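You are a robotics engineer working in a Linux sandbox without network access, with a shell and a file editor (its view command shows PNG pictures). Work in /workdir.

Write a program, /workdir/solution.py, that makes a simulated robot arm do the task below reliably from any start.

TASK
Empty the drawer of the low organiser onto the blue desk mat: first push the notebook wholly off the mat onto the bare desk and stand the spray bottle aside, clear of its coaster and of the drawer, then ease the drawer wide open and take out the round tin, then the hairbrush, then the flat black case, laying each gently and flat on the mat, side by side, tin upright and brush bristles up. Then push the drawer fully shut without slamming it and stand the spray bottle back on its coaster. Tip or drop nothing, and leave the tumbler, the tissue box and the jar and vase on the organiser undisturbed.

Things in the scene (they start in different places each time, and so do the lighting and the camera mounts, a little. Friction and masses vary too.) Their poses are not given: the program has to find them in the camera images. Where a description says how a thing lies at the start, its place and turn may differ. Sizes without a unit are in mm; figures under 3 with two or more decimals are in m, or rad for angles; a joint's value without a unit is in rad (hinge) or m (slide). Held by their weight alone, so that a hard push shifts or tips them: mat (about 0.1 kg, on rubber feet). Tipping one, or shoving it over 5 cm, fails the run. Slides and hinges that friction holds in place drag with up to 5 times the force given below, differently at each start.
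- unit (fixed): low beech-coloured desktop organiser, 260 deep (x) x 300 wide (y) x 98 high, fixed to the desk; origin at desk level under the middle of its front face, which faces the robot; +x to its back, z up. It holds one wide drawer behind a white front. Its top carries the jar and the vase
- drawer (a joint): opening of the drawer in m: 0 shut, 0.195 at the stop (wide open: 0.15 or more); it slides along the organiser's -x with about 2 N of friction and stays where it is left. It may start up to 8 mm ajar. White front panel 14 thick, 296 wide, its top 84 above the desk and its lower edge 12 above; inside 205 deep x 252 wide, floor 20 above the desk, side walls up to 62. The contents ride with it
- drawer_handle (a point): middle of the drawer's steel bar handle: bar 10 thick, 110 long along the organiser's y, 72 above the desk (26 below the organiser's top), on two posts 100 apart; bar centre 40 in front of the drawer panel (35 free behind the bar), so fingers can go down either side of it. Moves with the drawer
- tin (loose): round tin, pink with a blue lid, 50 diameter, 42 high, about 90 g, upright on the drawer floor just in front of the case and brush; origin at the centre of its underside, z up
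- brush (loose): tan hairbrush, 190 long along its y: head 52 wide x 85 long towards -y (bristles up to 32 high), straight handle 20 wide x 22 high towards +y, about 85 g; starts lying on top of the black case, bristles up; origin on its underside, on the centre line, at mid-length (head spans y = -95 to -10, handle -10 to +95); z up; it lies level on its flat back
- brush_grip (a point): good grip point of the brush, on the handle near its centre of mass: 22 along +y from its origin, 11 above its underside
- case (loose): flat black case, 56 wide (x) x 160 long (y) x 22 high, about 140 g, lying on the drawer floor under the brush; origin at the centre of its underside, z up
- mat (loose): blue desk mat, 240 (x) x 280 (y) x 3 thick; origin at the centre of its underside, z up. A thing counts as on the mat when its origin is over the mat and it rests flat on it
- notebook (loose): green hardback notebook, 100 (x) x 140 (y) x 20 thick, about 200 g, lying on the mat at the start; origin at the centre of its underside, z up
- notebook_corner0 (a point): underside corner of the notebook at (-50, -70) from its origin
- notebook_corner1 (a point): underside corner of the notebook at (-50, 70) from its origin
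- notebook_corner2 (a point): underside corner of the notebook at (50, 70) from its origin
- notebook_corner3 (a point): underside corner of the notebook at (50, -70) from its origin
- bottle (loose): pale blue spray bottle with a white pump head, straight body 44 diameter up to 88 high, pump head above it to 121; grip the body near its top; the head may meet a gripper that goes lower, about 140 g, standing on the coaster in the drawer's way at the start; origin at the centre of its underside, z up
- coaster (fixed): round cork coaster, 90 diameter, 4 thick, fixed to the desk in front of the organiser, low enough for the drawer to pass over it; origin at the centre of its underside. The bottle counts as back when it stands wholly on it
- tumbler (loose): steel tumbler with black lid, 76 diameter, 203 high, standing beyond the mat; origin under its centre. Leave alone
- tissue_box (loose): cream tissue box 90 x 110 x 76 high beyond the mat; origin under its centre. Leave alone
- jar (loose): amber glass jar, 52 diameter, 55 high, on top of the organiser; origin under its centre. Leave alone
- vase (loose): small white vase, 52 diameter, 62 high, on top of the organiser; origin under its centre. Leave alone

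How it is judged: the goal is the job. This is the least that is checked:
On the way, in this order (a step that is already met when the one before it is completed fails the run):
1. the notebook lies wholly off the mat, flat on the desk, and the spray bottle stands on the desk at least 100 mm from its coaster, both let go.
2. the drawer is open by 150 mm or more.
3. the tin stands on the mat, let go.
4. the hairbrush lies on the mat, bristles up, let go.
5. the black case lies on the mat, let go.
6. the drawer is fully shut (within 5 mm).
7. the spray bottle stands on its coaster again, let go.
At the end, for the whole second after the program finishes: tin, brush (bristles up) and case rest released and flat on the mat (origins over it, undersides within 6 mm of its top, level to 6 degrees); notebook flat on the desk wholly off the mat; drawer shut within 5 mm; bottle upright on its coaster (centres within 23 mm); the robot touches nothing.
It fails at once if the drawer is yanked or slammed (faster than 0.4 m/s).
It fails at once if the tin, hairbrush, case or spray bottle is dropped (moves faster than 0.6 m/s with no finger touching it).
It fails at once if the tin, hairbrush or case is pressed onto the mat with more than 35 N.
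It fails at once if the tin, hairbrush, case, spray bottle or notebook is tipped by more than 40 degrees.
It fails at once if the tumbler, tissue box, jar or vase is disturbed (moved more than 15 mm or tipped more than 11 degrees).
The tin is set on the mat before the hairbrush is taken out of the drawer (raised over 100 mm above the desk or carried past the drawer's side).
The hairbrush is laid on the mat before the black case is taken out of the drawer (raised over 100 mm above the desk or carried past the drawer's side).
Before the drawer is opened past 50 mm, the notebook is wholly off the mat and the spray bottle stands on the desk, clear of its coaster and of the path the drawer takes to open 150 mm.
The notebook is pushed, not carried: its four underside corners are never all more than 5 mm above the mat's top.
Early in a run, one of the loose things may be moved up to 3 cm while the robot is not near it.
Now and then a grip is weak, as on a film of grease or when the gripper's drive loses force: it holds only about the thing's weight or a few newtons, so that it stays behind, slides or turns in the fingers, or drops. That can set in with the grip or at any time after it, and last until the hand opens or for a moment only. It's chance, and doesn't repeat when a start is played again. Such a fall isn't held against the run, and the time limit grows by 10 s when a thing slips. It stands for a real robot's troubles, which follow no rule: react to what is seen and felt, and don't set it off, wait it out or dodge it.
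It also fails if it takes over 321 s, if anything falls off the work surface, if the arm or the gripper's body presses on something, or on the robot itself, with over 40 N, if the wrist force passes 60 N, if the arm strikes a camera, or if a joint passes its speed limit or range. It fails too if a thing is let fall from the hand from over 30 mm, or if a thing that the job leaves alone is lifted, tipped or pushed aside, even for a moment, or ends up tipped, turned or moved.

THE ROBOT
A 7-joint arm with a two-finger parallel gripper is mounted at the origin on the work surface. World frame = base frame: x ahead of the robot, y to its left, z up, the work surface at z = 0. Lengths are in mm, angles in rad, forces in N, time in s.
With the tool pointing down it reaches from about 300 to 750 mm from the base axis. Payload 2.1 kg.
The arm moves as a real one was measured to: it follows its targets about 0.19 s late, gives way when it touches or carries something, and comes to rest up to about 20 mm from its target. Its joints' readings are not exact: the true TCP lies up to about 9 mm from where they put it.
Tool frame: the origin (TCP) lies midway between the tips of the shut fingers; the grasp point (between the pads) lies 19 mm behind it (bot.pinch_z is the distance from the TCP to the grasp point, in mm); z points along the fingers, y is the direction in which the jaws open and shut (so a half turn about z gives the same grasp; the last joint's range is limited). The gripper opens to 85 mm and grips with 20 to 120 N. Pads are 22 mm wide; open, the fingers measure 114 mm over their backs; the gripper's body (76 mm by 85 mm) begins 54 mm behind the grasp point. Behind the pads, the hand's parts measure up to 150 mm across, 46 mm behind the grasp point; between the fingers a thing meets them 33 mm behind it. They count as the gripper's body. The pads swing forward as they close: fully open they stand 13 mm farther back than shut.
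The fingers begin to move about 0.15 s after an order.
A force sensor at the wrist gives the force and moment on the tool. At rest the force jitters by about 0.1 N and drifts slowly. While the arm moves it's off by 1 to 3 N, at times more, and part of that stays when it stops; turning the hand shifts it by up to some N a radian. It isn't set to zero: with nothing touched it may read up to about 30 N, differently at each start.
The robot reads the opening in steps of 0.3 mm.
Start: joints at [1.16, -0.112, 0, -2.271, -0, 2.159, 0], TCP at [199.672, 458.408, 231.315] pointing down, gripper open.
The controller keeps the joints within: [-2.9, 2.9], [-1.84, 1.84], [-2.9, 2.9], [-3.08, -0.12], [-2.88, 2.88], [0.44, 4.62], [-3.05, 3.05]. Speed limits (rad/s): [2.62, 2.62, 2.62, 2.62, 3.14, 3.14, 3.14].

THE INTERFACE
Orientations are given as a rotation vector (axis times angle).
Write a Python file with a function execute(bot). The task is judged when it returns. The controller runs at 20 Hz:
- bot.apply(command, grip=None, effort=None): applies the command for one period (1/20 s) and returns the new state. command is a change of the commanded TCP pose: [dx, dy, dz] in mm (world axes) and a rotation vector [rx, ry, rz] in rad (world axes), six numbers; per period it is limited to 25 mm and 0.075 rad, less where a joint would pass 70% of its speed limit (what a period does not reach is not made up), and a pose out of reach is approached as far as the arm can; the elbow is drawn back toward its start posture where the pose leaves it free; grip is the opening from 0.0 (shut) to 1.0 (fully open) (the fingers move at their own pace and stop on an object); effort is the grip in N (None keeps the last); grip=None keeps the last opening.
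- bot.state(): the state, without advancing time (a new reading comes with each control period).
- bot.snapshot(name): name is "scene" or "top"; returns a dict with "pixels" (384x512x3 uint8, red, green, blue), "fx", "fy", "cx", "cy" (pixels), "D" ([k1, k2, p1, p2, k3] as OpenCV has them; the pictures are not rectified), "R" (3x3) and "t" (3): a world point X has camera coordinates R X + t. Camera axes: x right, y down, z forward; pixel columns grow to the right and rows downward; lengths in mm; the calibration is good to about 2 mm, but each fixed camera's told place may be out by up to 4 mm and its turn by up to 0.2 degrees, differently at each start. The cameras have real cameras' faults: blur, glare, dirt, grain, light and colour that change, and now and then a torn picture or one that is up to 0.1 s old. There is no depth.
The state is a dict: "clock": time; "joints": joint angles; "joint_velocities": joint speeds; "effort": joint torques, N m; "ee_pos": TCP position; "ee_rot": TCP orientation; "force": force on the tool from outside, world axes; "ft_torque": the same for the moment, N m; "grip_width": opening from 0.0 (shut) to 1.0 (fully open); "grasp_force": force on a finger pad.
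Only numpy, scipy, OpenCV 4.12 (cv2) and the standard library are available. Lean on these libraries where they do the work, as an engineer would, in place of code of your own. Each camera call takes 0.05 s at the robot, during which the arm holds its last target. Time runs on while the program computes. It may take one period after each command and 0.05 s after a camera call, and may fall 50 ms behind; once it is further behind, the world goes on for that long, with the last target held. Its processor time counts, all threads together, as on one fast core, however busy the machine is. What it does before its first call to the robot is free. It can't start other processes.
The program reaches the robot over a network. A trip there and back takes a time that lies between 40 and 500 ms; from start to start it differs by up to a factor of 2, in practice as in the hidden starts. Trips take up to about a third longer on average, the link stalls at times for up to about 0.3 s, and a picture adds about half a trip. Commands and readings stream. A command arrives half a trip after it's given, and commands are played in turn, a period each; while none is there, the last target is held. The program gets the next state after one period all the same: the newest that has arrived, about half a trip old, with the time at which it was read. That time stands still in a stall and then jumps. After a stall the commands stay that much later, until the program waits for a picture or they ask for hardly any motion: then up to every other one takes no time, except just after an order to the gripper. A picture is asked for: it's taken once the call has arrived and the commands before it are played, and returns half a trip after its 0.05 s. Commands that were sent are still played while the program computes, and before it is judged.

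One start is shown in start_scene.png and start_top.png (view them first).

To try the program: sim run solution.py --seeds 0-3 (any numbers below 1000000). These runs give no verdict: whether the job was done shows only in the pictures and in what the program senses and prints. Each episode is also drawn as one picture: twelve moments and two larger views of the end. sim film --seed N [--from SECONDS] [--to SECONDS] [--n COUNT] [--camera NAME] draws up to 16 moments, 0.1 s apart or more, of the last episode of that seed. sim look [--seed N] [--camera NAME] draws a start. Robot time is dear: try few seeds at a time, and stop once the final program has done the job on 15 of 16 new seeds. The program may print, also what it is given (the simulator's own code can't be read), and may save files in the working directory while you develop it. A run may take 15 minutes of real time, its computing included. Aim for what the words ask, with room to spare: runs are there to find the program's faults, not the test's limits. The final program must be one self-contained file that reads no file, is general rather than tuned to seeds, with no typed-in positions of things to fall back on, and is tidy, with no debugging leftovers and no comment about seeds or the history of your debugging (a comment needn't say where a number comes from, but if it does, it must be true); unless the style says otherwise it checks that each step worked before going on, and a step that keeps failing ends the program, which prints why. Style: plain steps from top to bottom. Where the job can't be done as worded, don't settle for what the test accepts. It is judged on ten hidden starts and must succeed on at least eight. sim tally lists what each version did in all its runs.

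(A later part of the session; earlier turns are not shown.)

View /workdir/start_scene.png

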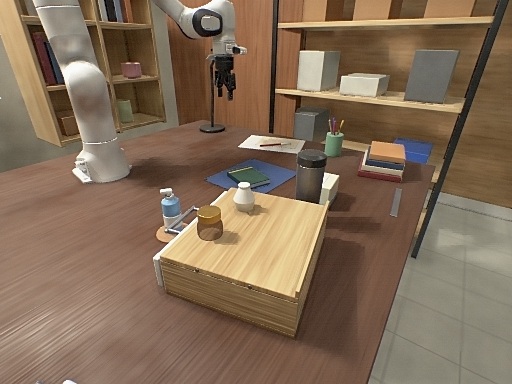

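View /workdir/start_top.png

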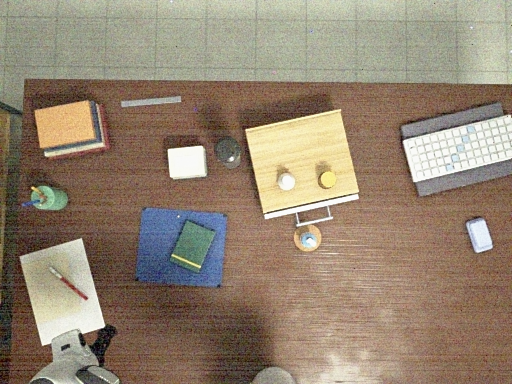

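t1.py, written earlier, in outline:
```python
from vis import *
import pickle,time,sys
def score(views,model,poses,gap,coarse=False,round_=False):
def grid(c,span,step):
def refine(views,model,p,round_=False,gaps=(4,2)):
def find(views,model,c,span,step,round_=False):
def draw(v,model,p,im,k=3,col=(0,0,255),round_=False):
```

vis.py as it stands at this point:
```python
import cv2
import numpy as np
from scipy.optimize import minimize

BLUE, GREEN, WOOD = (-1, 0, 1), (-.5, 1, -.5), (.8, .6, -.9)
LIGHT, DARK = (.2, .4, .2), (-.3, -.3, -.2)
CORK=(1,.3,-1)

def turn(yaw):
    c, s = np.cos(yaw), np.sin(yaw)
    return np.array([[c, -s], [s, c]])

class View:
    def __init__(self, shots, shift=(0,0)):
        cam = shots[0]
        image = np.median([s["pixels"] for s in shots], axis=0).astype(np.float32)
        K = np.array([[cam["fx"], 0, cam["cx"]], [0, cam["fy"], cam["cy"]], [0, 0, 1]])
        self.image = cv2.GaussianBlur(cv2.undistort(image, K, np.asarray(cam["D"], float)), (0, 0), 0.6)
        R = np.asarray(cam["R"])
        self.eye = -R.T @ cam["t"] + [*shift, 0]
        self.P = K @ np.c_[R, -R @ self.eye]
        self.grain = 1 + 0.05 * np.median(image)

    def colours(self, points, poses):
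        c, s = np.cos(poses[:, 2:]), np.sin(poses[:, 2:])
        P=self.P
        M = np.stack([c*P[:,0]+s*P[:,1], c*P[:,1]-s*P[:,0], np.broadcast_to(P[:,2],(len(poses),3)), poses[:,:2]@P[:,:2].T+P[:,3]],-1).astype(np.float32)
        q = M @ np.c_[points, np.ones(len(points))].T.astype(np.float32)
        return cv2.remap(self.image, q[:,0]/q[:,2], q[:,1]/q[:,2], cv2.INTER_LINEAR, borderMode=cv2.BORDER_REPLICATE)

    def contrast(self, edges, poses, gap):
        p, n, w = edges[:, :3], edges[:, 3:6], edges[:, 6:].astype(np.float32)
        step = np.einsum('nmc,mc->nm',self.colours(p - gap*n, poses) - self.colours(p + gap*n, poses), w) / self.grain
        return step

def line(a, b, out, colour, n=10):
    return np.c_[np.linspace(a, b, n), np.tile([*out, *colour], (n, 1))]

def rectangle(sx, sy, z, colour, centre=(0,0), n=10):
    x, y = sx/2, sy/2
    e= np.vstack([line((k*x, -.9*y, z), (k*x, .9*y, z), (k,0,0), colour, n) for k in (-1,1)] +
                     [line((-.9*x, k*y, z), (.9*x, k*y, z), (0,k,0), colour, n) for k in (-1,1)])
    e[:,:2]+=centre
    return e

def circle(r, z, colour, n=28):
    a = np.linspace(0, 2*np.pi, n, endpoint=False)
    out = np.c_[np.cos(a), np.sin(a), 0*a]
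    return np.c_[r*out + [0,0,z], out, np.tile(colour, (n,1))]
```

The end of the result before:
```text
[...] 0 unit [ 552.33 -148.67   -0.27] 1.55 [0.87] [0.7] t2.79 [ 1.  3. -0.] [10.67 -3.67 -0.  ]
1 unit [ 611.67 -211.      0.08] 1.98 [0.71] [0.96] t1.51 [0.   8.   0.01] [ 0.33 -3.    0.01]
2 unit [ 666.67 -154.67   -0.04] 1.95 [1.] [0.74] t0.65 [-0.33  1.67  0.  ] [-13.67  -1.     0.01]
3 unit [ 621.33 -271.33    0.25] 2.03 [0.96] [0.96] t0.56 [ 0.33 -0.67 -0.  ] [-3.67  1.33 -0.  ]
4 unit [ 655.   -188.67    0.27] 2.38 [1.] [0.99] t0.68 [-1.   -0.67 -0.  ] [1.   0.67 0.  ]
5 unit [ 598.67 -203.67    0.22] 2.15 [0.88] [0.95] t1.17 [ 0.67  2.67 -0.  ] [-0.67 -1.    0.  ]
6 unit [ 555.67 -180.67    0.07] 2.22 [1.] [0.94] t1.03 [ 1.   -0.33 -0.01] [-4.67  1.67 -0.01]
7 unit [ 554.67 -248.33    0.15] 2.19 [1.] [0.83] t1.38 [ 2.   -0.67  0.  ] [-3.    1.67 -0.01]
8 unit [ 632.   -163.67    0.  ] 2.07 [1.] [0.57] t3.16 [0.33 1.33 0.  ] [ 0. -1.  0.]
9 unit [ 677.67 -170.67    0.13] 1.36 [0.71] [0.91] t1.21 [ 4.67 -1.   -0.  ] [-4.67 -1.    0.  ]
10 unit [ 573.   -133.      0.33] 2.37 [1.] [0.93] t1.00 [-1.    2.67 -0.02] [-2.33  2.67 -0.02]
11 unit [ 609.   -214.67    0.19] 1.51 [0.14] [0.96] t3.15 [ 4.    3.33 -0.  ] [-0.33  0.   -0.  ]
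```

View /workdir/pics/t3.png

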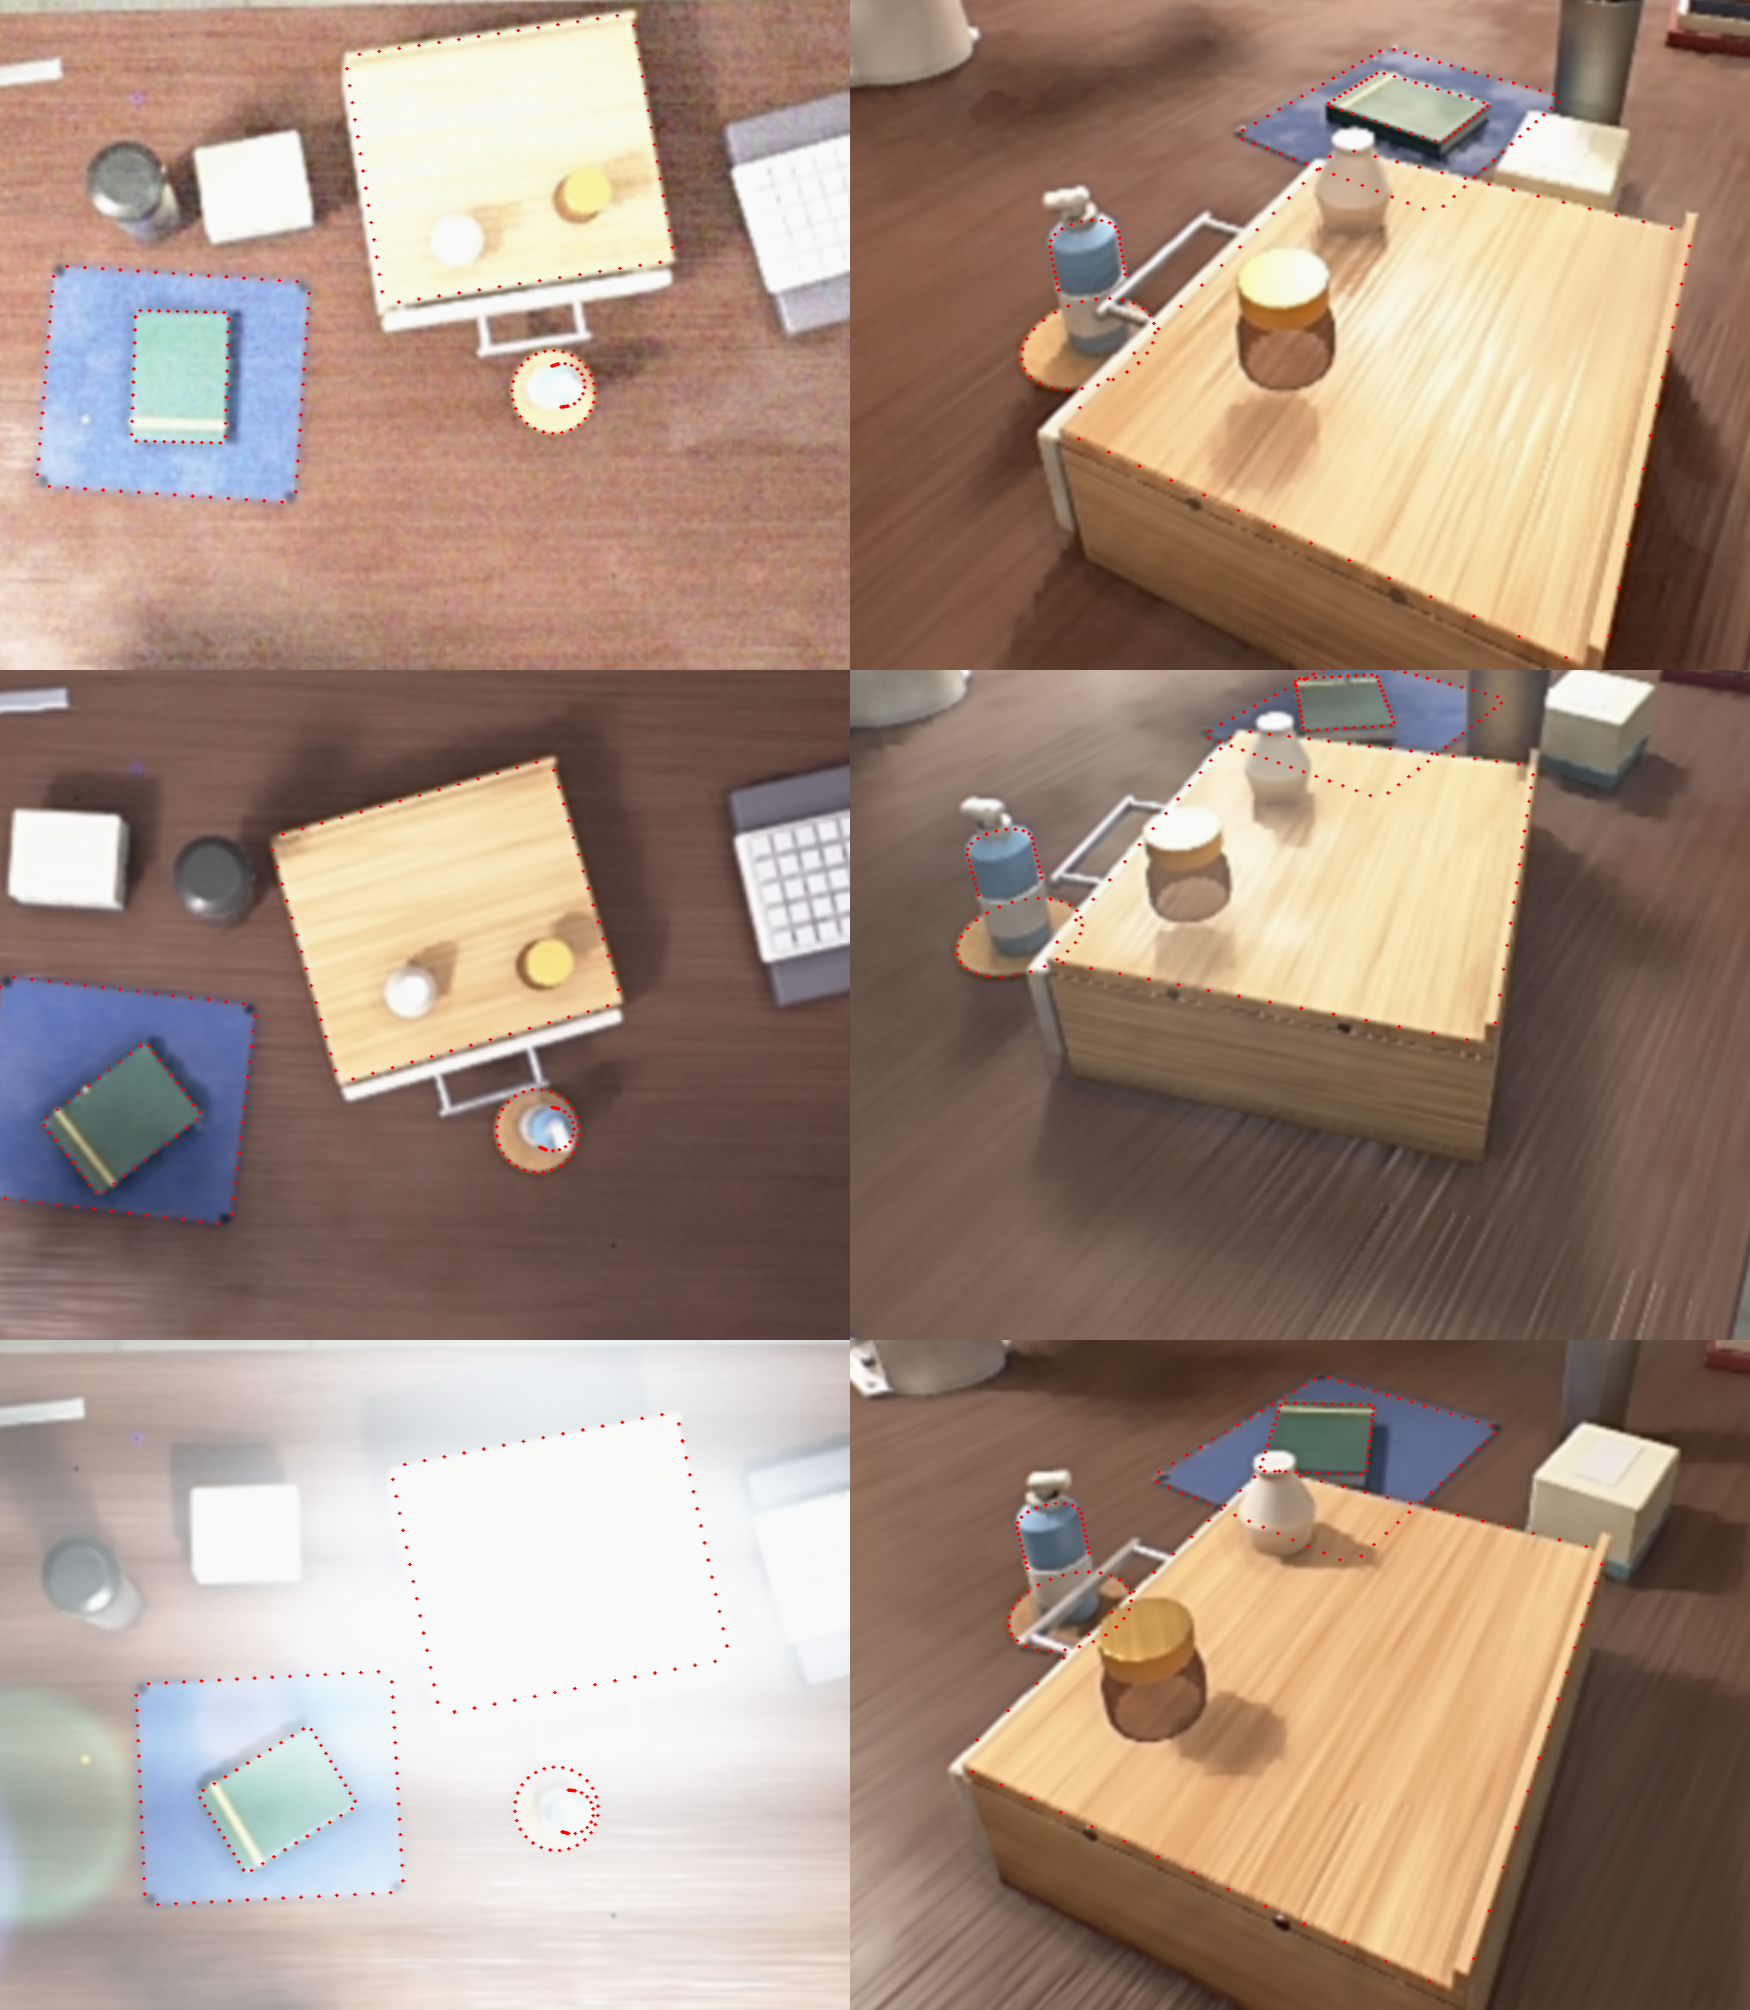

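```bash
cd /workdir; cat > t2.py <<'E'
from t1 import *
def unit(lip=108,fx=0):
    return np.vstack([line((10,k*150,z),(250,k*150,z),(0,k,0),WOOD,12) for k in(-1,1) for z in (0,98)]+[line((fx,-140,98),(fx,140,98),(-1,0,0),WOOD,14),line((260,-140,lip),(260,140,lip),(1,0,0),WOOD,14)])
def front(x):
    return np.vstack([line((x-14,-140,84),(x-14,140,84),(-1,0,0),LIGHT,16)]+[line((x-54+k*5,-45,72),(x-54+k*5,45,72),(k,0,0),LIGHT,8) for k in(-1,1)]+[line((x-45,j*50+k*4,72),(x-20,j*50+k*4,72),(0,k,0),LIGHT,4) for k in(-1,1) for j in(-1,1)])
STEEL=(-1.2,.3,.7)
TUM=np.vstack([circle(38,203,STEEL,24)]+[line((0,k*38,90),(0,k*38,200),(0,k,0),STEEL,10) for k in(-1,1)])
BOX=rectangle(90,110,76,LIGHT)
out=[]
for i in range(12):
    d=pickle.load(open(f'data/s{i}.pkl','rb')); V=[View(d['top'][:3]),View(d['scene'])]
    ims=[cv2.resize(np.clip(v.image*min(3,max(1,100/np.median(v.image))),0,255).astype('u1')[...,::-1],None,fx=3,fy=3,interpolation=cv2.INTER_CUBIC) for v in V]
    u,_=find(V,unit(),(600,-150,0),(150,200,.5),16)
    r=[]
    for v in V:
        ls=np.arange(98,120,2); ss=[refine([v],unit(l),u)[1] for l in ls]; p,s=refine([v],unit(),u)
        xs=np.arange(-14,8,.5); ys=np.arange(-6,6,.5)
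        g=np.array([[*(p[:2]+turn(p[2])@[x,y]),p[2]] for x in xs for y in ys]); k=score([v],front(0),g,2).argmax()
        r.append((ls[np.argmax(ss)],p,round(s,2),xs[k//len(ys)],ys[k%len(ys)]))
    print(i,*r[0],'|',*r[1])
    m,_=find(V,MAT,(500,200,0),(150,150,.3),16)
    c=(*(m[:2]+turn(m[2])@[260,0]),0)
    t,s=find(V,TUM,c,(120,220,0),6,True); b,s2=find(V,BOX,c,(120,220,np.pi/2),10)
    print('   tum',(t[:2]-m[:2])@turn(m[2]),[score([v],TUM,t,3,True,True) for v in V],'box',(b[:2]-m[:2])@turn(m[2]),[score([v],BOX,b,3,True) for v in V], 'mat in unit',(m[:2]-u[:2])@turn(u[2]))
    for v,im in zip(V,ims): draw(v,TUM,t,im,round_=True); draw(v,BOX,b,im)
    out.append(ims[0][250:600,350:900])
cv2.imwrite('pics/t.png',np.vstack([np.hstack(out[k:k+3]) for k in range(0,12,3)]))
E
python3 t2.py
```

View /workdir/pics/t.png

```text
0 116 [ 576.33 -153.33   -0.27] 2.33 -8.0 -0.5 | 104 [ 567.   -154.67   -0.27] 1.72 -10.0 5.5
   tum [265.13 -52.99] [array([0.92], dtype=float32), array([0.36], dtype=float32)] box [ 237.48 -201.05] [array([1.], dtype=float32), array([1.], dtype=float32)] mat in unit [-187.22  405.19]
1 110 [ 610.33 -203.      0.09] 2.2 -4.0 -0.5 | 114 [ 613.   -212.33    0.09] 2.08 -2.5 1.5
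   tum [218.56 159.31] [array([0.85], dtype=float32), array([0.26], dtype=float32)] box [275.8   17.25] [array([1.], dtype=float32), array([0.27], dtype=float32)] mat in unit [-67.31 388.39]
2 98 [ 642.   -152.33   -0.04] 1.8 7.5 0.5 | 98 [ 637.67 -152.     -0.05] 1.19 7.5 -0.5
   tum [ 249. -139.] [array([0.89], dtype=float32), array([0.53], dtype=float32)] box [214.67 -16.33] [array([1.], dtype=float32), array([0.38], dtype=float32)] mat in unit [-111.98  430.27]
3 114 [ 621.   -272.67    0.25] 1.85 -2.5 -1.0 | 112 [ 618.   -270.      0.25] 1.62 0.5 2.0
   tum [206.39 197.57] [array([0.98], dtype=float32), array([0.23], dtype=float32)] box [244.99 -20.11] [array([1.], dtype=float32), array([1.], dtype=float32)] mat in unit [ 31.1 391.9]
4 114 [ 652.67 -190.      0.27] 1.98 -6.5 -0.5 | 102 [ 654.67 -187.33    0.27] 1.8 -9.0 2.0
   tum [297.8   85.42] [array([0.89], dtype=float32), array([0.48], dtype=float32)] box [315.07 -29.54] [array([1.], dtype=float32), array([1.], dtype=float32)] mat in unit [-77.63 383.24]
5 104 [ 598.33 -201.      0.22] 1.68 -2.5 -0.5 | 104 [ 598.   -203.67    0.22] 2.11 -1.0 2.0
   tum [275.59 -51.29] [array([0.9], dtype=float32), array([0.49], dtype=float32)] box [262.59 143.53] [array([0.95], dtype=float32), array([0.25], dtype=float32)] mat in unit [ -6.05 344.19]
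6 116 [ 555.67 -181.33    0.06] 2.33 -9.0 -1.0 | 100 [ 554.   -179.33    0.07] 1.7 -8.5 3.0
   tum [ 186.65 -108.05] [array([0.86], dtype=float32), array([0.33], dtype=float32)] box [204.78  74.42] [array([1.], dtype=float32), array([0.36], dtype=float32)] mat in unit [ 64.69 345.02]
7 112 [ 555.67 -250.      0.15] 1.98 -3.5 0.0 | 106 [ 554.33 -246.67    0.14] 1.73 -4.5 1.5
   tum [216.44  50.98] [array([0.99], dtype=float32), array([0.19], dtype=float32)] box [217.65 -83.7 ] [array([1.], dtype=float32), array([1.], dtype=float32)] mat in unit [ 82.19 433.72]
8 116 [ 631.   -162.67    0.  ] 2.45 -8.5 -1.0 | 110 [ 634. -163.    0.] 1.34 -6.0 -0.5
   tum [329.75 -62.84] [array([0.93], dtype=float32), array([0.21], dtype=float32)] box [335.55  93.91] [array([1.], dtype=float32), array([0.22], dtype=float32)] mat in unit [-230.56  375.22]
9 118 [ 680.33 -170.67    0.13] 1.18 -7.0 -1.0 | 98 [ 673.   -171.67    0.13] 1.72 -8.0 4.0
   tum [179.95  36.4 ] [array([0.87], dtype=float32), array([0.43], dtype=float32)] box [206.84 -76.26] [array([0.78], dtype=float32), array([1.], dtype=float32)] mat in unit [-41.2  380.71]
10 108 [ 571.33 -131.33    0.31] 2.29 -4.5 -0.5 | 102 [ 571.  -128.     0.3] 1.83 -6.0 2.0
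   tum [228.69 -95.03] [array([0.93], dtype=float32), array([0.18], dtype=float32)] box [250.21  71.09] [array([0.99], dtype=float32), array([0.89], dtype=float32)] mat in unit [ 48.63 387.47]
11 108 [ 610.33 -211.      0.18] 0.16 -6.5 -1.0 | 98 [ 608.67 -212.      0.18] 2.03 -1.0 -0.5
   tum [209.4  156.59] [array([0.77], dtype=float32), array([0.39], dtype=float32)] box [272.46   2.41] [array([0.47], dtype=float32), array([1.], dtype=float32)] mat in unit [-35.71 338.6 ]
```

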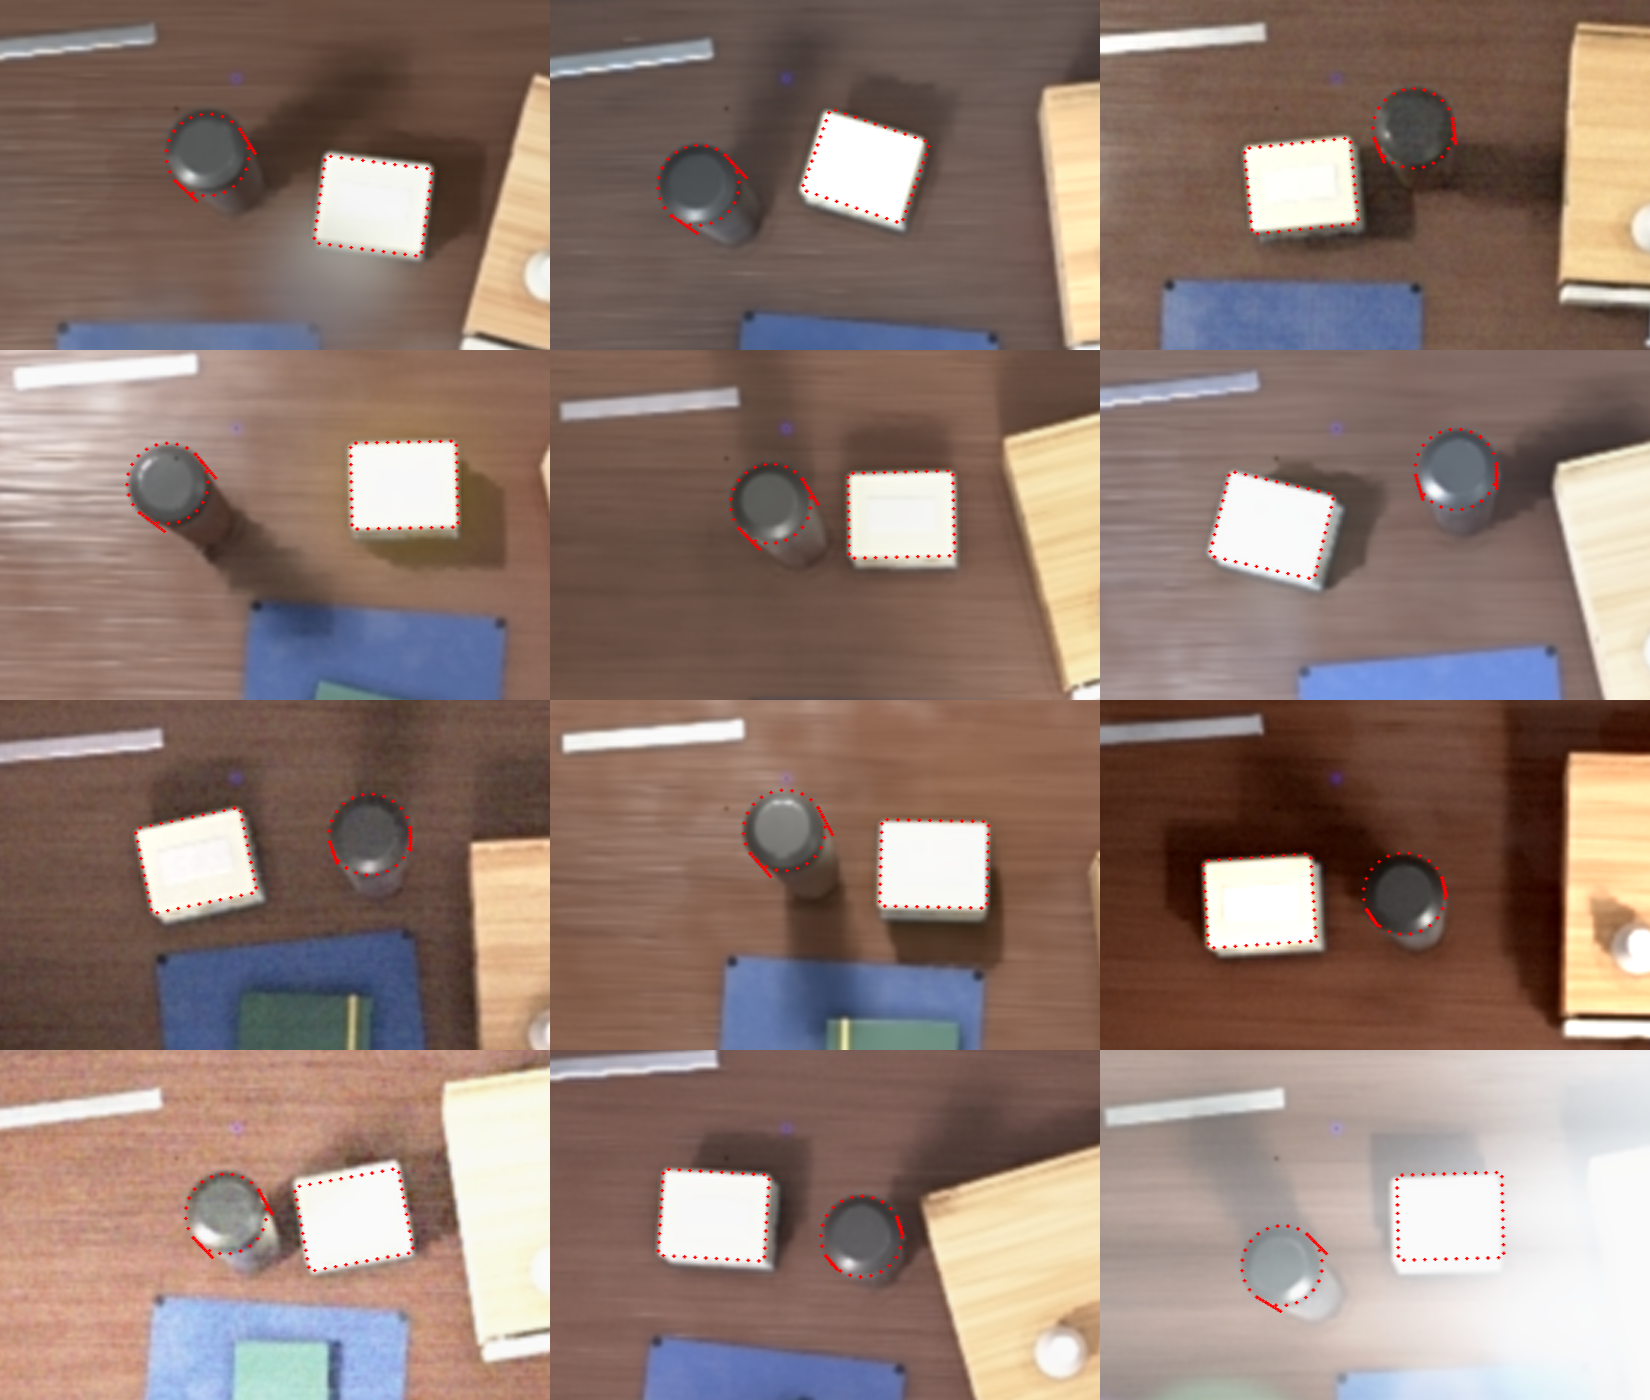

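```bash
cd /workdir; cat > p_head.py <<'E'
"""Empty the organiser's drawer onto the desk mat, then shut it and put the bottle back.

Things are found by fitting their outlines to both cameras' pictures. The cameras are
lined up with the arm by touching the desk and the organiser. Every step is checked in
new pictures and tried again if it did not work.

Lengths are in mm, angles in rad, forces in N. A pose is (x, y, yaw) on the desk.
"""
from collections import deque
from dataclasses import dataclass
from itertools import product

import cv2
import numpy as np
from scipy.spatial.transform import Rotation

TRIES = 4
MAT_TOP, COASTER_TOP, DRAWER_FLOOR = 3, 4, 20
PANEL_X, BAR_X = -14, -54       # drawer's front face and handle bar, in the drawer's frame
PAD_HALF_WIDTH = 11
TRAVEL_Z = 190                  # fingertips above the bottle, the jar and the vase
DOWN = np.array([0, 0, -1.0])


class Failure(Exception):
    """The job cannot go on."""


class Setback(Exception):
    """This attempt at a step did not work; another one may."""


# ---------------------------------------------------------------- plane geometry

def turn(yaw):
    return np.array([[np.cos(yaw), -np.sin(yaw)], [np.sin(yaw), np.cos(yaw)]])


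def to_world(pose, points):
    return np.asarray(points, float) @ turn(pose[2]).T + pose[:2]


def to_local(pose, points):
    return (np.asarray(points, float) - pose[:2]) @ turn(pose[2])


def moved(pose, x, y, yaw=0.0):
    """The pose that lies at (x, y, yaw) in the frame of the given one."""
    return np.array([*to_world(pose, (x, y)), pose[2] + yaw])


def wrap(angle, period=2 * np.pi):
    return (angle + period / 2) % period - period / 2


def heading(yaw):
    return np.array([np.cos(yaw), np.sin(yaw), 0.0])


def corners(size_x, size_y):
    return np.array([[-1, -1], [-1, 1], [1, 1], [1, -1]]) * [size_x / 2, size_y / 2]

E
cat > p_vis.py <<'E'

# ---------------------------------------------------------------- outlines
# An outline has a row for each edge point: its place (3), its outward normal (3) and the
# red, green and blue weights (3) of a colour measure that is higher inside than outside.

BLUE = (-1, 0, 1)
GREEN = (-0.5, 1, -0.5)
WOOD = (0.8, 0.6, -0.9)
CORK = (1, 0.3, -1)
GREY = (-1.2, 0.3, 0.7)
LIGHT = (0.2, 0.4, 0.2)
DARK = (-0.3, -0.3, -0.2)


def line(start, end, outward, colour, count=10):
    return np.c_[np.linspace(start, end, count), np.tile([*outward, *colour], (count, 1))]


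def sides(half_x, y0, y1, z, colour, count=10, x=0):
    """Both long edges of a level strip that runs along y."""
    return np.vstack([line((x + k * half_x, y0, z), (x + k * half_x, y1, z), (k, 0, 0), colour, count)
                      for k in (-1, 1)])


def ends(half_y, x0, x1, z, colour, count=10, y=0):
    """Both long edges of a level strip that runs along x."""
    return np.vstack([line((x0, y + k * half_y, z), (x1, y + k * half_y, z), (0, k, 0), colour, count)
                      for k in (-1, 1)])


def rectangle(size_x, size_y, z, colour, count=10):
    x, y = size_x / 2, size_y / 2
    return np.vstack([sides(x, -0.9 * y, 0.9 * y, z, colour, count),
                      ends(y, -0.9 * x, 0.9 * x, z, colour, count)])


def arc(radius, z, colour, count=28, half_angle=np.pi):
    angles = np.linspace(-half_angle, half_angle, 2 * count + 1)[1::2]
    outward = np.c_[np.cos(angles), np.sin(angles), np.zeros(count)]
    return np.c_[radius * outward + [0, 0, z], outward, np.tile(colour, (count, 1))]


def flanks(radius, z0, z1, colour, count=8):
    """The two upright edges of a cylinder that is seen along +x."""
    return np.vstack([line((0, k * radius, z0), (0, k * radius, z1), (0, k, 0), colour, count)
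                      for k in (-1, 1)])


@dataclass
class Shape:
    name: str
    outline: np.ndarray
    step: float             # spacing of the coarse search
    round: bool = False     # looks the same from all sides: its +x is turned away from the camera


MAT = Shape("mat", rectangle(240, 280, MAT_TOP, BLUE, 12), 20)
NOTEBOOK = Shape("notebook", rectangle(100, 140, 20, GREEN), 10)
COASTER = Shape("coaster", arc(45, COASTER_TOP, CORK), 5, round=True)
TISSUE_BOX = Shape("tissue box", rectangle(90, 110, 76, LIGHT), 12)
TUMBLER = Shape("tumbler", np.vstack([arc(38, 203, GREY), flanks(38, 90, 200, GREY)]), 6, round=True)
BOTTLE = Shape("spray bottle", np.vstack([arc(22, 86, BLUE, 10, np.pi / 2), flanks(22, 50, 86, BLUE)]),
               4, round=True)
DRAWER = Shape("drawer", np.vstack([
    line((PANEL_X, -140, 84), (PANEL_X, 140, 84), (-1, 0, 0), LIGHT, 16),
    sides(5, -45, 45, 72, LIGHT, 8, x=BAR_X),
    ends(4, -45, -20, 72, LIGHT, 4, y=-50),
    ends(4, -45, -20, 72, LIGHT, 4, y=50)]), 4)
CARCASS = Shape("organiser", np.vstack([
    ends(150, 10, 250, 0, WOOD), ends(150, 10, 250, 98, WOOD),
    line((1, -140, 98), (1, 140, 98), (-1, 0, 0), WOOD, 14),
    line((261, -140, 108), (261, 140, 108), (1, 0, 0), WOOD, 14)]), 20)
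SHUT_ORGANISER = Shape("organiser", np.vstack([CARCASS.outline, DRAWER.outline]), 4)


# ---------------------------------------------------------------- seeing

class View:
    """One camera's picture: the median of a few frames, which drops grain and torn frames."""

    def __init__(self, shots, shift):
        camera = shots[0]
        K = np.array([[camera["fx"], 0, camera["cx"]], [0, camera["fy"], camera["cy"]], [0, 0, 1]])
        R = np.asarray(camera["R"])
        image = np.median([shot["pixels"] for shot in shots], axis=0).astype(np.float32)
        image = cv2.undistort(image, K, np.asarray(camera["D"], float))
        self.image = cv2.GaussianBlur(image, (0, 0), 0.6) / np.float32(1 + 0.05 * np.median(image))
        self.eye = -R.T @ camera["t"] + [*shift, 0]
        self.projection = K @ np.c_[R, -R @ self.eye]

    def pixels(self, points, poses):
        """Columns and rows, each (poses, points), of a thing's points at each of its poses."""
        P, cos, sin = self.projection, np.cos(poses[:, 2:]), np.sin(poses[:, 2:])
        matrices = np.stack([cos * P[:, 0] + sin * P[:, 1], cos * P[:, 1] - sin * P[:, 0],
                             np.broadcast_to(P[:, 2], (len(poses), 3)),
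                             poses[:, :2] @ P[:, :2].T + P[:, 3]], axis=-1).astype(np.float32)
        seen = matrices @ np.c_[points, np.ones(len(points))].T.astype(np.float32)
        return seen[:, 0] / seen[:, 2], seen[:, 1] / seen[:, 2]

    def blank(self, pose, points):
        """Ignore the part of the picture that a convex thing covers."""
        hull = cv2.convexHull(np.vstack(self.pixels(points, pose[None])).T.round().astype(np.int32))
        cv2.fillConvexPoly(self.image, hull, (np.nan,) * 3)

    def contrast(self, shape, poses, base, gap):
        """The colour step across each edge point at each pose, in units of a faint edge."""
        if shape.round:
            away = poses[:, :2] - self.eye[:2]
            poses = np.c_[poses[:, :2], np.arctan2(away[:, 1], away[:, 0])]
        points, outward, colour = np.split(shape.outline, 3, axis=1)
        inside, outside = (cv2.remap(self.image, *self.pixels(points + [0, 0, base] + side * outward, poses),
                                     cv2.INTER_LINEAR, borderMode=cv2.BORDER_REPLICATE) for side in (-gap, gap))
        return np.nan_to_num(np.einsum("nmc,mc->nm", inside - outside, colour.astype(np.float32)))


def match(views, shape, poses, base, gap, squash=np.tanh):
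    """How well the outline matches at each pose; with tanh, the share of it that is seen."""
    batches = np.array_split(poses, len(poses) // 5000 + 1)
    return np.concatenate([np.mean([squash(view.contrast(shape, batch, base, gap)).mean(axis=1)
                                    for view in views], axis=0) for batch in batches])


def poses_around(shape, pose, span, step):
    """A grid of poses out to +-span in the pose's frame, whose outlines lie a step apart."""
    steps = (step, step, step / np.abs(shape.outline[:, :2]).max())
    counts = np.round(np.divide(span, steps) * [1, 1, not shape.round])
    axes = [np.arange(-n, n + 1) * size for n, size in zip(counts, steps)]
    grid = np.stack(np.meshgrid(*axes), axis=-1).reshape(-1, 3)
    return np.c_[to_world(pose, grid[:, :2]), pose[2] + grid[:, 2]]


def refine(views, shape, pose, base, step):
    """Close in on the best pose near the given one, on ever finer grids."""
    radius = np.abs(shape.outline[:, :2]).max()
    while step > 0.4:
        poses = poses_around(shape, pose, 1.5 * step * np.array([1, 1, 1 / radius]), step / 2)
        pose = poses[match(views, shape, poses, base, max(step / 2, 2), np.arcsinh).argmax()]
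        step /= 2
    return pose


def fit(views, shape, around, span, base=0):
    """The best pose within +-span of a pose, and the share of the outline that is seen there."""
    poses = poses_around(shape, around, span, shape.step)
    scores = match(views, shape, poses, base, 0.7 * shape.step)
    peaks = []
    for _ in range(4):
        peak = poses[scores.argmax()]
        peaks.append(refine(views, shape, peak, base, shape.step))
        near = np.linalg.norm(poses[:, :2] - peak[:2], axis=1) < 2 * shape.step
        scores[near & (np.abs(poses[:, 2] - peak[2]) < 0.5)] = -1
    peaks = np.array(peaks)
    best = peaks[match(views, shape, peaks, base, 3).argmax()]
    return best, max(match([view], shape, best[None], base, 3)[0] for view in views)


def find(views, shape, around, span, base=0):
    pose, seen = fit(views, shape, around, span, base)
    if seen < 0.5:
        raise Setback(f"cannot see the {shape.name}")
    return pose

E
cat > p_arm.py <<'E'

# ---------------------------------------------------------------- moving

class Arm:
    """Leads the hand, pointing down, along a path and trims away the arm's following error."""

    PERIOD = 0.05
    LAG = 6         # periods until a command shows in the readings
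    GAIN = 0.09

    def __init__(self, bot):
        self.bot = bot
        self.state = bot.state()
        self.desk_z = 0.0       # the height that the arm reads with its fingertips on the desk
        self.target = self.position
        self.yaw = Rotation.from_rotvec(self.state["ee_rot"]).as_euler("ZYX")[0]
        self.home = self.target
        self.trail = deque([(self.target, self.yaw)] * self.LAG, maxlen=self.LAG)
        self.forces = deque([self.state["force"]], maxlen=4)
        self.held_width = None  # set while the hand carries something

    @property
    def position(self):
        return self.state["ee_pos"] - [0, 0, self.desk_z]

    @property
    def width(self):
        return 85 * self.state["grip_width"]

    @property
    def force(self):
        return np.mean(self.forces, axis=0)

    def tick(self, target, yaw, trim=True, grip=None, effort=None):
        """One control period. The lag along the path is left alone; other errors are trimmed."""
        due, due_yaw = self.trail[0]
        error = due - self.position
        path = target - due
        if np.linalg.norm(path) > 0.5:
            error -= path * (error @ path) / (path @ path)
        tilt = (Rotation.from_euler("ZX", [due_yaw, np.pi])
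                * Rotation.from_rotvec(self.state["ee_rot"]).inv()).as_rotvec()
        tilt[2] *= abs(yaw - due_yaw) < 0.01
        correction = np.r_[np.clip(error, -5, 5), np.clip(tilt, -0.02, 0.02)]
        command = np.r_[target - self.target, 0, 0, yaw - self.yaw] + trim * self.GAIN * correction
        self.state = self.bot.apply(command, grip, effort)
        self.target, self.yaw = target, yaw
        self.trail.append((target, yaw))
        self.forces.append(self.state["force"])
        if self.held_width and self.width < self.held_width - 6:
            self.held_width = None
            raise Setback("it slipped out of the fingers")

    def wait(self, periods):
        for _ in range(periods):
            self.tick(self.target, self.yaw, trim=False)

    def settle(self, tolerance=1.5):
        """Trim until the hand rests on its target, for two seconds at most."""
        close = 0
        for _ in range(40):
            self.tick(self.target, self.yaw)
            close = close + 1 if np.linalg.norm(self.target - self.position) < tolerance else 0
            if close == 3:
                break

    def relax(self):
        """Take the target back to where the hand is, so that it stops pressing."""
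        self.trail.extend([(self.position, self.yaw)] * self.LAG)
        self.tick(self.position, self.yaw, trim=False)

    def move(self, goal, yaw=None, speed=150, limit=20, trim=True, swing=False):
        """Move smoothly in a straight line, or in a swing round the base. Stops if it meets a force."""
        start, goal = self.target, np.asarray(goal, float)
        start_yaw, yaw = self.yaw, self.yaw if yaw is None else yaw
        distance = np.linalg.norm(goal - start)
        seconds = max(distance / speed, np.sqrt(distance / 200), abs(yaw - start_yaw) / 0.85, self.PERIOD)
        count = int(np.ceil(seconds / self.PERIOD))
        share = (1 - np.cos(np.linspace(0, np.pi, count + 1)[1:])) / 2
        path = start + share[:, None] * (goal - start)
        if swing:
            first, last = np.log(complex(*start[:2])), np.log(complex(*goal[:2]))
            spiral = np.exp(first + share * (last - first))
            path[:, 0], path[:, 1] = spiral.real, spiral.imag
        rest = self.force
        for point, part in zip(path, share):
            self.tick(point, start_yaw + part * (yaw - start_yaw), trim)
            if np.linalg.norm(self.force - rest) > limit:
                self.relax()
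                raise Setback("the hand met something")

    def move_z(self, z, **options):
        self.move([*self.target[:2], z], **options)

    def travel(self, xy, yaw=None):
        """Rise to the travel height and swing over to a place."""
        if self.target[2] < TRAVEL_Z - 1:
            self.move_z(TRAVEL_Z)
        self.move([*xy, TRAVEL_Z], yaw, speed=280, swing=True)

    def feel(self, direction, reach, force=4, speed=14):
        """Creep along a direction until something resists. Returns the hand's place there."""
        self.wait(4)
        start, rest = self.target, self.force
        while (self.position - start) @ direction < reach:
            if (rest - self.state["force"]) @ direction > force:
                self.wait(3)
                if (rest - self.force) @ direction > force:
                    contact = self.position
                    self.relax()
                    return contact
            lead = (self.target - self.position) @ direction
            if lead > 12 + force:
                break
            self.tick(self.target + direction * speed * self.PERIOD, self.yaw)
        self.relax()
        raise Setback("felt nothing where something should be")

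    def order_fingers(self, width, effort=None):
        self.tick(self.target, self.yaw, trim=False, grip=width / 85, effort=effort)

    def set_fingers(self, width, effort=None):
        """Ease the fingers to an opening and wait until they stand still."""
        for part in np.linspace(self.width, width, int(abs(width - self.width) / 4) + 2)[1:]:
            self.order_fingers(np.clip(part, 0, 85), effort)
        self.wait(6)
        for _ in range(20):
            before = self.width
            self.wait(3)
            if abs(self.width - before) < 0.4:
                break


def pad_rise(width):
    """How far the fingertips stand above the TCP at an opening."""
    return 13 * (width / 85) ** 2


class Cameras:
    """Takes pictures with the arm drawn back to where it started."""

    NAMES = ("top", "scene")

    def __init__(self, bot, arm):
        self.bot, self.arm = bot, arm
        self.shifts = [np.zeros(2) for _ in self.NAMES]     # corrections to the cameras' told places

    def look(self, past=None):
        """Both cameras' views; what the organiser at the pose `past` hides is blanked out."""
        if np.linalg.norm(self.arm.target[:2] - self.arm.home[:2]) > 1:
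            self.arm.travel(self.arm.home[:2])
            self.arm.wait(4)
        views = [View([self.bot.snapshot(name) for _ in range(3)], shift)
                 for name, shift in zip(self.NAMES, self.shifts)]
        if past is not None:
            for view in views:
                view.blank(past, np.array(list(product((0, 260), (-150, 150), (0, 98)))))
        return views

E
cat > p_job.py <<'E'

# ---------------------------------------------------------------- the steps

def attempts(arm, what, step, *arguments):
    """Run a step until it works, and return what it returns."""
    for _ in range(TRIES):
        try:
            return step(arm, *arguments)
        except Setback as setback:
            reason = setback
            print(f"{what}: {reason}")
    raise Failure(f"could not {what}: {reason}")


WORKSPACE = np.array([550.0, 0, 0]), (200, 400, 0.5)


def push_drawer_home(arm, unit, opening):
    """Push on the drawer's front until it stops. Returns the front's x in the organiser's frame."""
    touch = PANEL_X - PAD_HALF_WIDTH
    arm.order_fingers(0, effort=60)
    arm.travel(to_world(unit, (touch - opening - 20, 110)), unit[2])
    arm.move_z(68, limit=8)
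    arm.settle(2.5)
    if opening > 20:
        arm.move([*to_world(unit, (touch - 12, 110)), 68], speed=50)
    contact = arm.feel(heading(unit[2]), 50, force=15)
    arm.move(arm.target - 20 * heading(unit[2]), limit=30)
    return to_local(unit, contact[:2])[0] + PAD_HALF_WIDTH


def feel_organiser(arm, cameras):
    """Find the organiser, then touch the desk, its side and its front to learn its pose as the arm reads it."""
    views = cameras.look()
    unit = find(views, CARCASS, *WORKSPACE)
    unit = find(views, SHUT_ORGANISER, unit, (28, 12, 0.04))

    arm.order_fingers(0, effort=60)
    arm.travel(to_world(unit, (-200, 110)), unit[2])
    arm.move_z(22)
    height = arm.feel(DOWN, 40)[2]
    arm.desk_z += height
    arm.target = arm.target - [0, 0, height]
    print('desk',height)

    front = push_drawer_home(arm, unit, 8)

    arm.move([*to_world(unit, (-55, 185)), 80])
    arm.move([*to_world(unit, (-55, 185)), 80], unit[2] + np.pi / 2)
    arm.move([*to_world(unit, (15, 185)), 80])
    arm.settle(2.5)
    contact = arm.feel(heading(unit[2] - np.pi / 2), 45)
    arm.move(arm.target + 25 * heading(unit[2] + np.pi / 2), limit=30)
    side = to_local(unit, contact[:2])[1] - PAD_HALF_WIDTH
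    print('felt',front-PANEL_X,side-150)
    return moved(unit, front - PANEL_X, side - 150)


def line_up_cameras(arm, cameras, unit):
    """Shift each camera so that it sees the organiser where the arm felt it."""
    views = cameras.look()
    for shift, view in zip(cameras.shifts, views):
        pose, seen = fit([view], SHUT_ORGANISER, unit, (16, 16, 0.02))
        print('shift',unit-pose,seen)
        if seen > 0.1:
            shift += to_world(unit, (0, 75)) - to_world(pose, (0, 75))


def gap_to_mat(mat, notebook):
    """How far the notebook is from the mat, along the axis that parts them most; below 0 on overlap."""
    gaps = []
    for one, size, other, other_size in ((mat, (240, 280), notebook, (100, 140)),
                                         (notebook, (100, 140), mat, (240, 280))):
        points = to_local(one, to_world(other, corners(*other_size)))
        gaps += [*(points.min(axis=0) - np.divide(size, 2)), *(-points.max(axis=0) - np.divide(size, 2))]
    return max(gaps)


def plan_push(unit, mat, notebook, obstacles):
    """The push over the mat's near edge that best keeps clear of things: start, end and hand yaw."""
    plans = []
    for slant in np.radians(np.arange(-50, 51, 2.5)):
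        line_of_push = np.array([*notebook[:2], mat[2] + slant])     # the push runs along its -x
        behind = to_local(line_of_push, to_world(notebook, corners(100, 140)))[:, 0].max()
        to_edge = to_local(mat, notebook[:2])[0] + 120
        length = (to_edge + 35 + 70 * abs(np.sin(slant))) / np.cos(slant)
        start, end, landing = to_world(line_of_push, [(behind + PAD_HALF_WIDTH + 14, 0),
                                                      (PAD_HALF_WIDTH - length, 0), (-length - 60, 0)])
        shortfalls = [*(135 - np.linalg.norm(start - pose[:2]) for pose in obstacles),
                      np.linalg.norm(start) - 740, 310 - np.linalg.norm(end),
                      270 - to_local(unit, landing)[1],                # clear of the drawer's path
                      abs(to_local(mat, landing)[1]) - 140]            # in front of the mat
        skew = abs(wrap(line_of_push[2] - notebook[2], np.pi / 2))
        cost = 10 * np.clip(shortfalls, 0, None).sum() + length + 200 * skew
        plans.append((cost, start, end, line_of_push[2]))
    return min(plans, key=lambda plan: plan[0])[1:]


def push_notebook_off(arm, cameras, unit):
    views = cameras.look(past=unit)
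    mat = find(views, MAT, *WORKSPACE)
    notebook = find(views, NOTEBOOK, moved(mat, -50, 0), (180, 160, np.pi / 2), MAT_TOP)
    beyond = moved(mat, 260, 0)
    obstacles = [find(views, shape, beyond, (120, 260, np.pi / 2)) for shape in (TUMBLER, TISSUE_BOX)]
    start, end, yaw = plan_push(unit, mat, notebook, obstacles)
    print('push',mat,notebook,start,end,yaw)

    spread = 46     # two fingers, a little apart, keep the notebook from swinging aside
    z = 10 - pad_rise(spread)
    arm.order_fingers(spread)
    arm.travel(start, yaw)
    arm.move_z(40, limit=8)
    arm.settle(3)
    arm.move_z(z, speed=40, limit=6)
    arm.settle()
    arm.move([*end, z], speed=60, limit=15)
    arm.wait(6)
    arm.move(arm.target + 12 * heading(yaw) + [0, 0, 4])

    views = cameras.look(past=unit)
    mat = find(views, MAT, mat, (40, 40, 0.2))
    notebook = find(views, NOTEBOOK, np.array([*end, yaw]), (200, 120, np.pi / 2))
    print('pushed',mat,notebook,gap_to_mat(mat, notebook))
    if gap_to_mat(mat, notebook) < 10:
        raise Setback("the notebook is not clear of the mat")
    return mat


def place_aside(unit, coaster):
    """A place for the bottle that is in easy reach and clear of the drawer and the hand pulling it."""
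    places = np.array(list(product(range(-400, 0, 10), range(-300, -100, 10))))
    places = to_world(unit, places[(places[:, 1] <= -220) | (places[:, 0] <= -290)])
    off_reach = np.clip(np.abs(np.linalg.norm(places, axis=1) - 470) - 110, 0, None)
    return places[np.argmin(np.linalg.norm(places - coaster[:2], axis=1) + 10 * off_reach)]


def grasp(arm, xy, yaw, z, width, opening):
    """Go down round a thing of the given width and close on it, with the TCP at the height z."""
    arm.order_fingers(opening)
    arm.travel(xy, yaw)
    arm.move_z(z + 60, limit=8)
    arm.settle()
    arm.move_z(z, speed=45, limit=6)
    arm.settle()
    print('grasp err',arm.position-arm.target)
    f=arm.force
    arm.set_fingers(width - 16, effort=50)
    print('grasp',arm.width,arm.state['grasp_force'],arm.force-f,arm.position-arm.target)
    if abs(arm.width - width) > 5:
        raise Setback(f"the fingers closed to {arm.width:.0f} mm, not {width} mm")
    arm.held_width = arm.width


def let_go(arm, opening):
    arm.held_width = None
    arm.set_fingers(opening)


def set_down(arm, z, opening):
    """Lower the thing in the hand until it is felt to land, with the TCP near z, and let it go."""
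    arm.move_z(z + 12, speed=70, limit=6)
    arm.settle(2.5)
    print('down',arm.feel(DOWN, 25, force=3)[2]-z)
    let_go(arm, opening)


def move_bottle(arm, cameras, unit, base, goal, goal_base):
    bottle = find(cameras.look(past=unit), BOTTLE, moved(unit, -220, -100), (200, 250, 0), base)
    grip_z = 71
    grasp(arm, bottle[:2], unit[2], base + grip_z, 44, 85)
    arm.move_z(grip_z + 24, speed=50)
    arm.move([*goal, grip_z + 24], speed=110)
    set_down(arm, goal_base + grip_z, 80)
    bottle = find(cameras.look(past=unit), BOTTLE, np.array([*goal, 0]), (60, 60, 0), goal_base)
    print('bottle',bottle[:2]-goal)


def open_drawer(arm, cameras, unit):
    grasp(arm, to_world(unit, (BAR_X, 0)), unit[2] + np.pi / 2, 59, 10, 32)
    arm.move([*to_world(unit, (BAR_X - 192, 0)), 59], speed=55, trim=False, limit=25)
    arm.wait(10)
    print('pulled',to_local(unit,arm.position[:2]),arm.position[2])
    arm.relax()
    let_go(arm, 32)
    views=cameras.look(past=unit)
    print(to_local(unit,find(views,DRAWER,moved(unit,-100,0),(100,0,0))[:2]))


def execute(bot):
    arm = Arm(bot)
    cameras = Cameras(bot, arm)
    unit = attempts(arm,'feel',feel_organiser, cameras)
    line_up_cameras(arm,cameras,unit)
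    bot.note(unit=unit,shifts=cameras.shifts)
    mat = attempts(arm,'push',push_notebook_off,cameras,unit)
    coaster = find(cameras.look(past=unit), COASTER, moved(unit,-120,0),(80,120,0))
    print('coaster',to_local(unit,coaster[:2]))
    attempts(arm,'bottle',move_bottle,cameras,unit,4,place_aside(unit,coaster),0)
    attempts(arm,'open',open_drawer,cameras,unit)
E
cat > dev_tail.py <<'E'

# ---- development recorder
import pickle as _pk, hashlib as _h, builtins as _b, traceback as _tb
np.set_printoptions(precision=2,suppress=True,linewidth=200)
_rec=None
def print(*a): _b.print('%6.1f'%_rec.bot.state()['clock'],*a)
class _Rec:
    def __init__(s,bot): s.bot=bot; s.log=[]; s.shots=[]; s.notes={}
    def state(s): return s.bot.state()
    def note(s,**k): s.notes.update(k)
    def apply(s,c,g=None,e=None):
        st=s.bot.apply(c,g,e); s.log.append((np.array(c),g,st)); return st
    def snapshot(s,n):
        c=s.bot.snapshot(n); s.shots.append((n,s.bot.state()['clock'],c)); return c
_execute=execute
_look=Cameras.look
def _l(self,past=None):
    if past is not None: _rec.notes.update(unit=past,shifts=self.shifts)
    return _look(self,past)
Cameras.look=_l
def execute(bot):
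    global _rec
    _rec=r=_Rec(bot)
    try: _execute(r)
    except Exception: _b.print(_tb.format_exc())
    k=_h.md5(np.array(r.shots[0][2]['t']).tobytes()).hexdigest()[:6]
    _pk.dump((r.log,r.shots,r.notes),open(f'/workdir/data/r_{k}.pkl','wb')); print('REC',k)
E
cat > go.sh <<'E'
#!/bin/bash
cd /workdir
[ -z "$NOCAT" ] && cat p_head.py p_vis.py p_arm.py p_job.py > sol.py
cat sol.py dev_tail.py > dev.py
sim run dev.py --seeds $1 | tee last.txt
awk '/^seed [0-9]+:/{s=$2;sub(":","",s)} /REC/{system("mv data/r_"$3".pkl data/run"s".pkl")}' last.txt
E
chmod +x go.sh; time ./go.sh 0
```

```text
seed 0: ran (53.52 s, 1.4 s of it while the program computed)
  peaks (forces smoothed over 0.04 s; joint_speed as a share of its limit): {'wrist_N': 14.06, 'joint_speed': 0.32}
  printed:
       6.9 desk 2.0729293011092533
      16.2 feel: felt nothing where something should be
      24.4 feel: felt nothing where something should be
      32.4 feel: felt nothing where something should be
      42.8 desk 0.014566505859875178
      52.0 feel: felt nothing where something should be
    Traceback (most recent call last):
      File "/workdir/dev.py", line 606, in execute
        try: _execute(r)
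             ~~~~~~~~^^^
      File "/workdir/dev.py", line 575, in execute
        unit = attempts(arm,'feel',feel_organiser, cameras)
      File "/workdir/dev.py", line 395, in attempts
        raise Failure(f"could not {what}: {reason}")
    program.Failure: could not feel: felt nothing where something should be
    
      52.2 REC 449ef0
seed 0 drawn, picture: /workdir/pics/film_14_0.png
1 run

real	1m19.073s
user	0m0.068s
sys	0m0.035s
```

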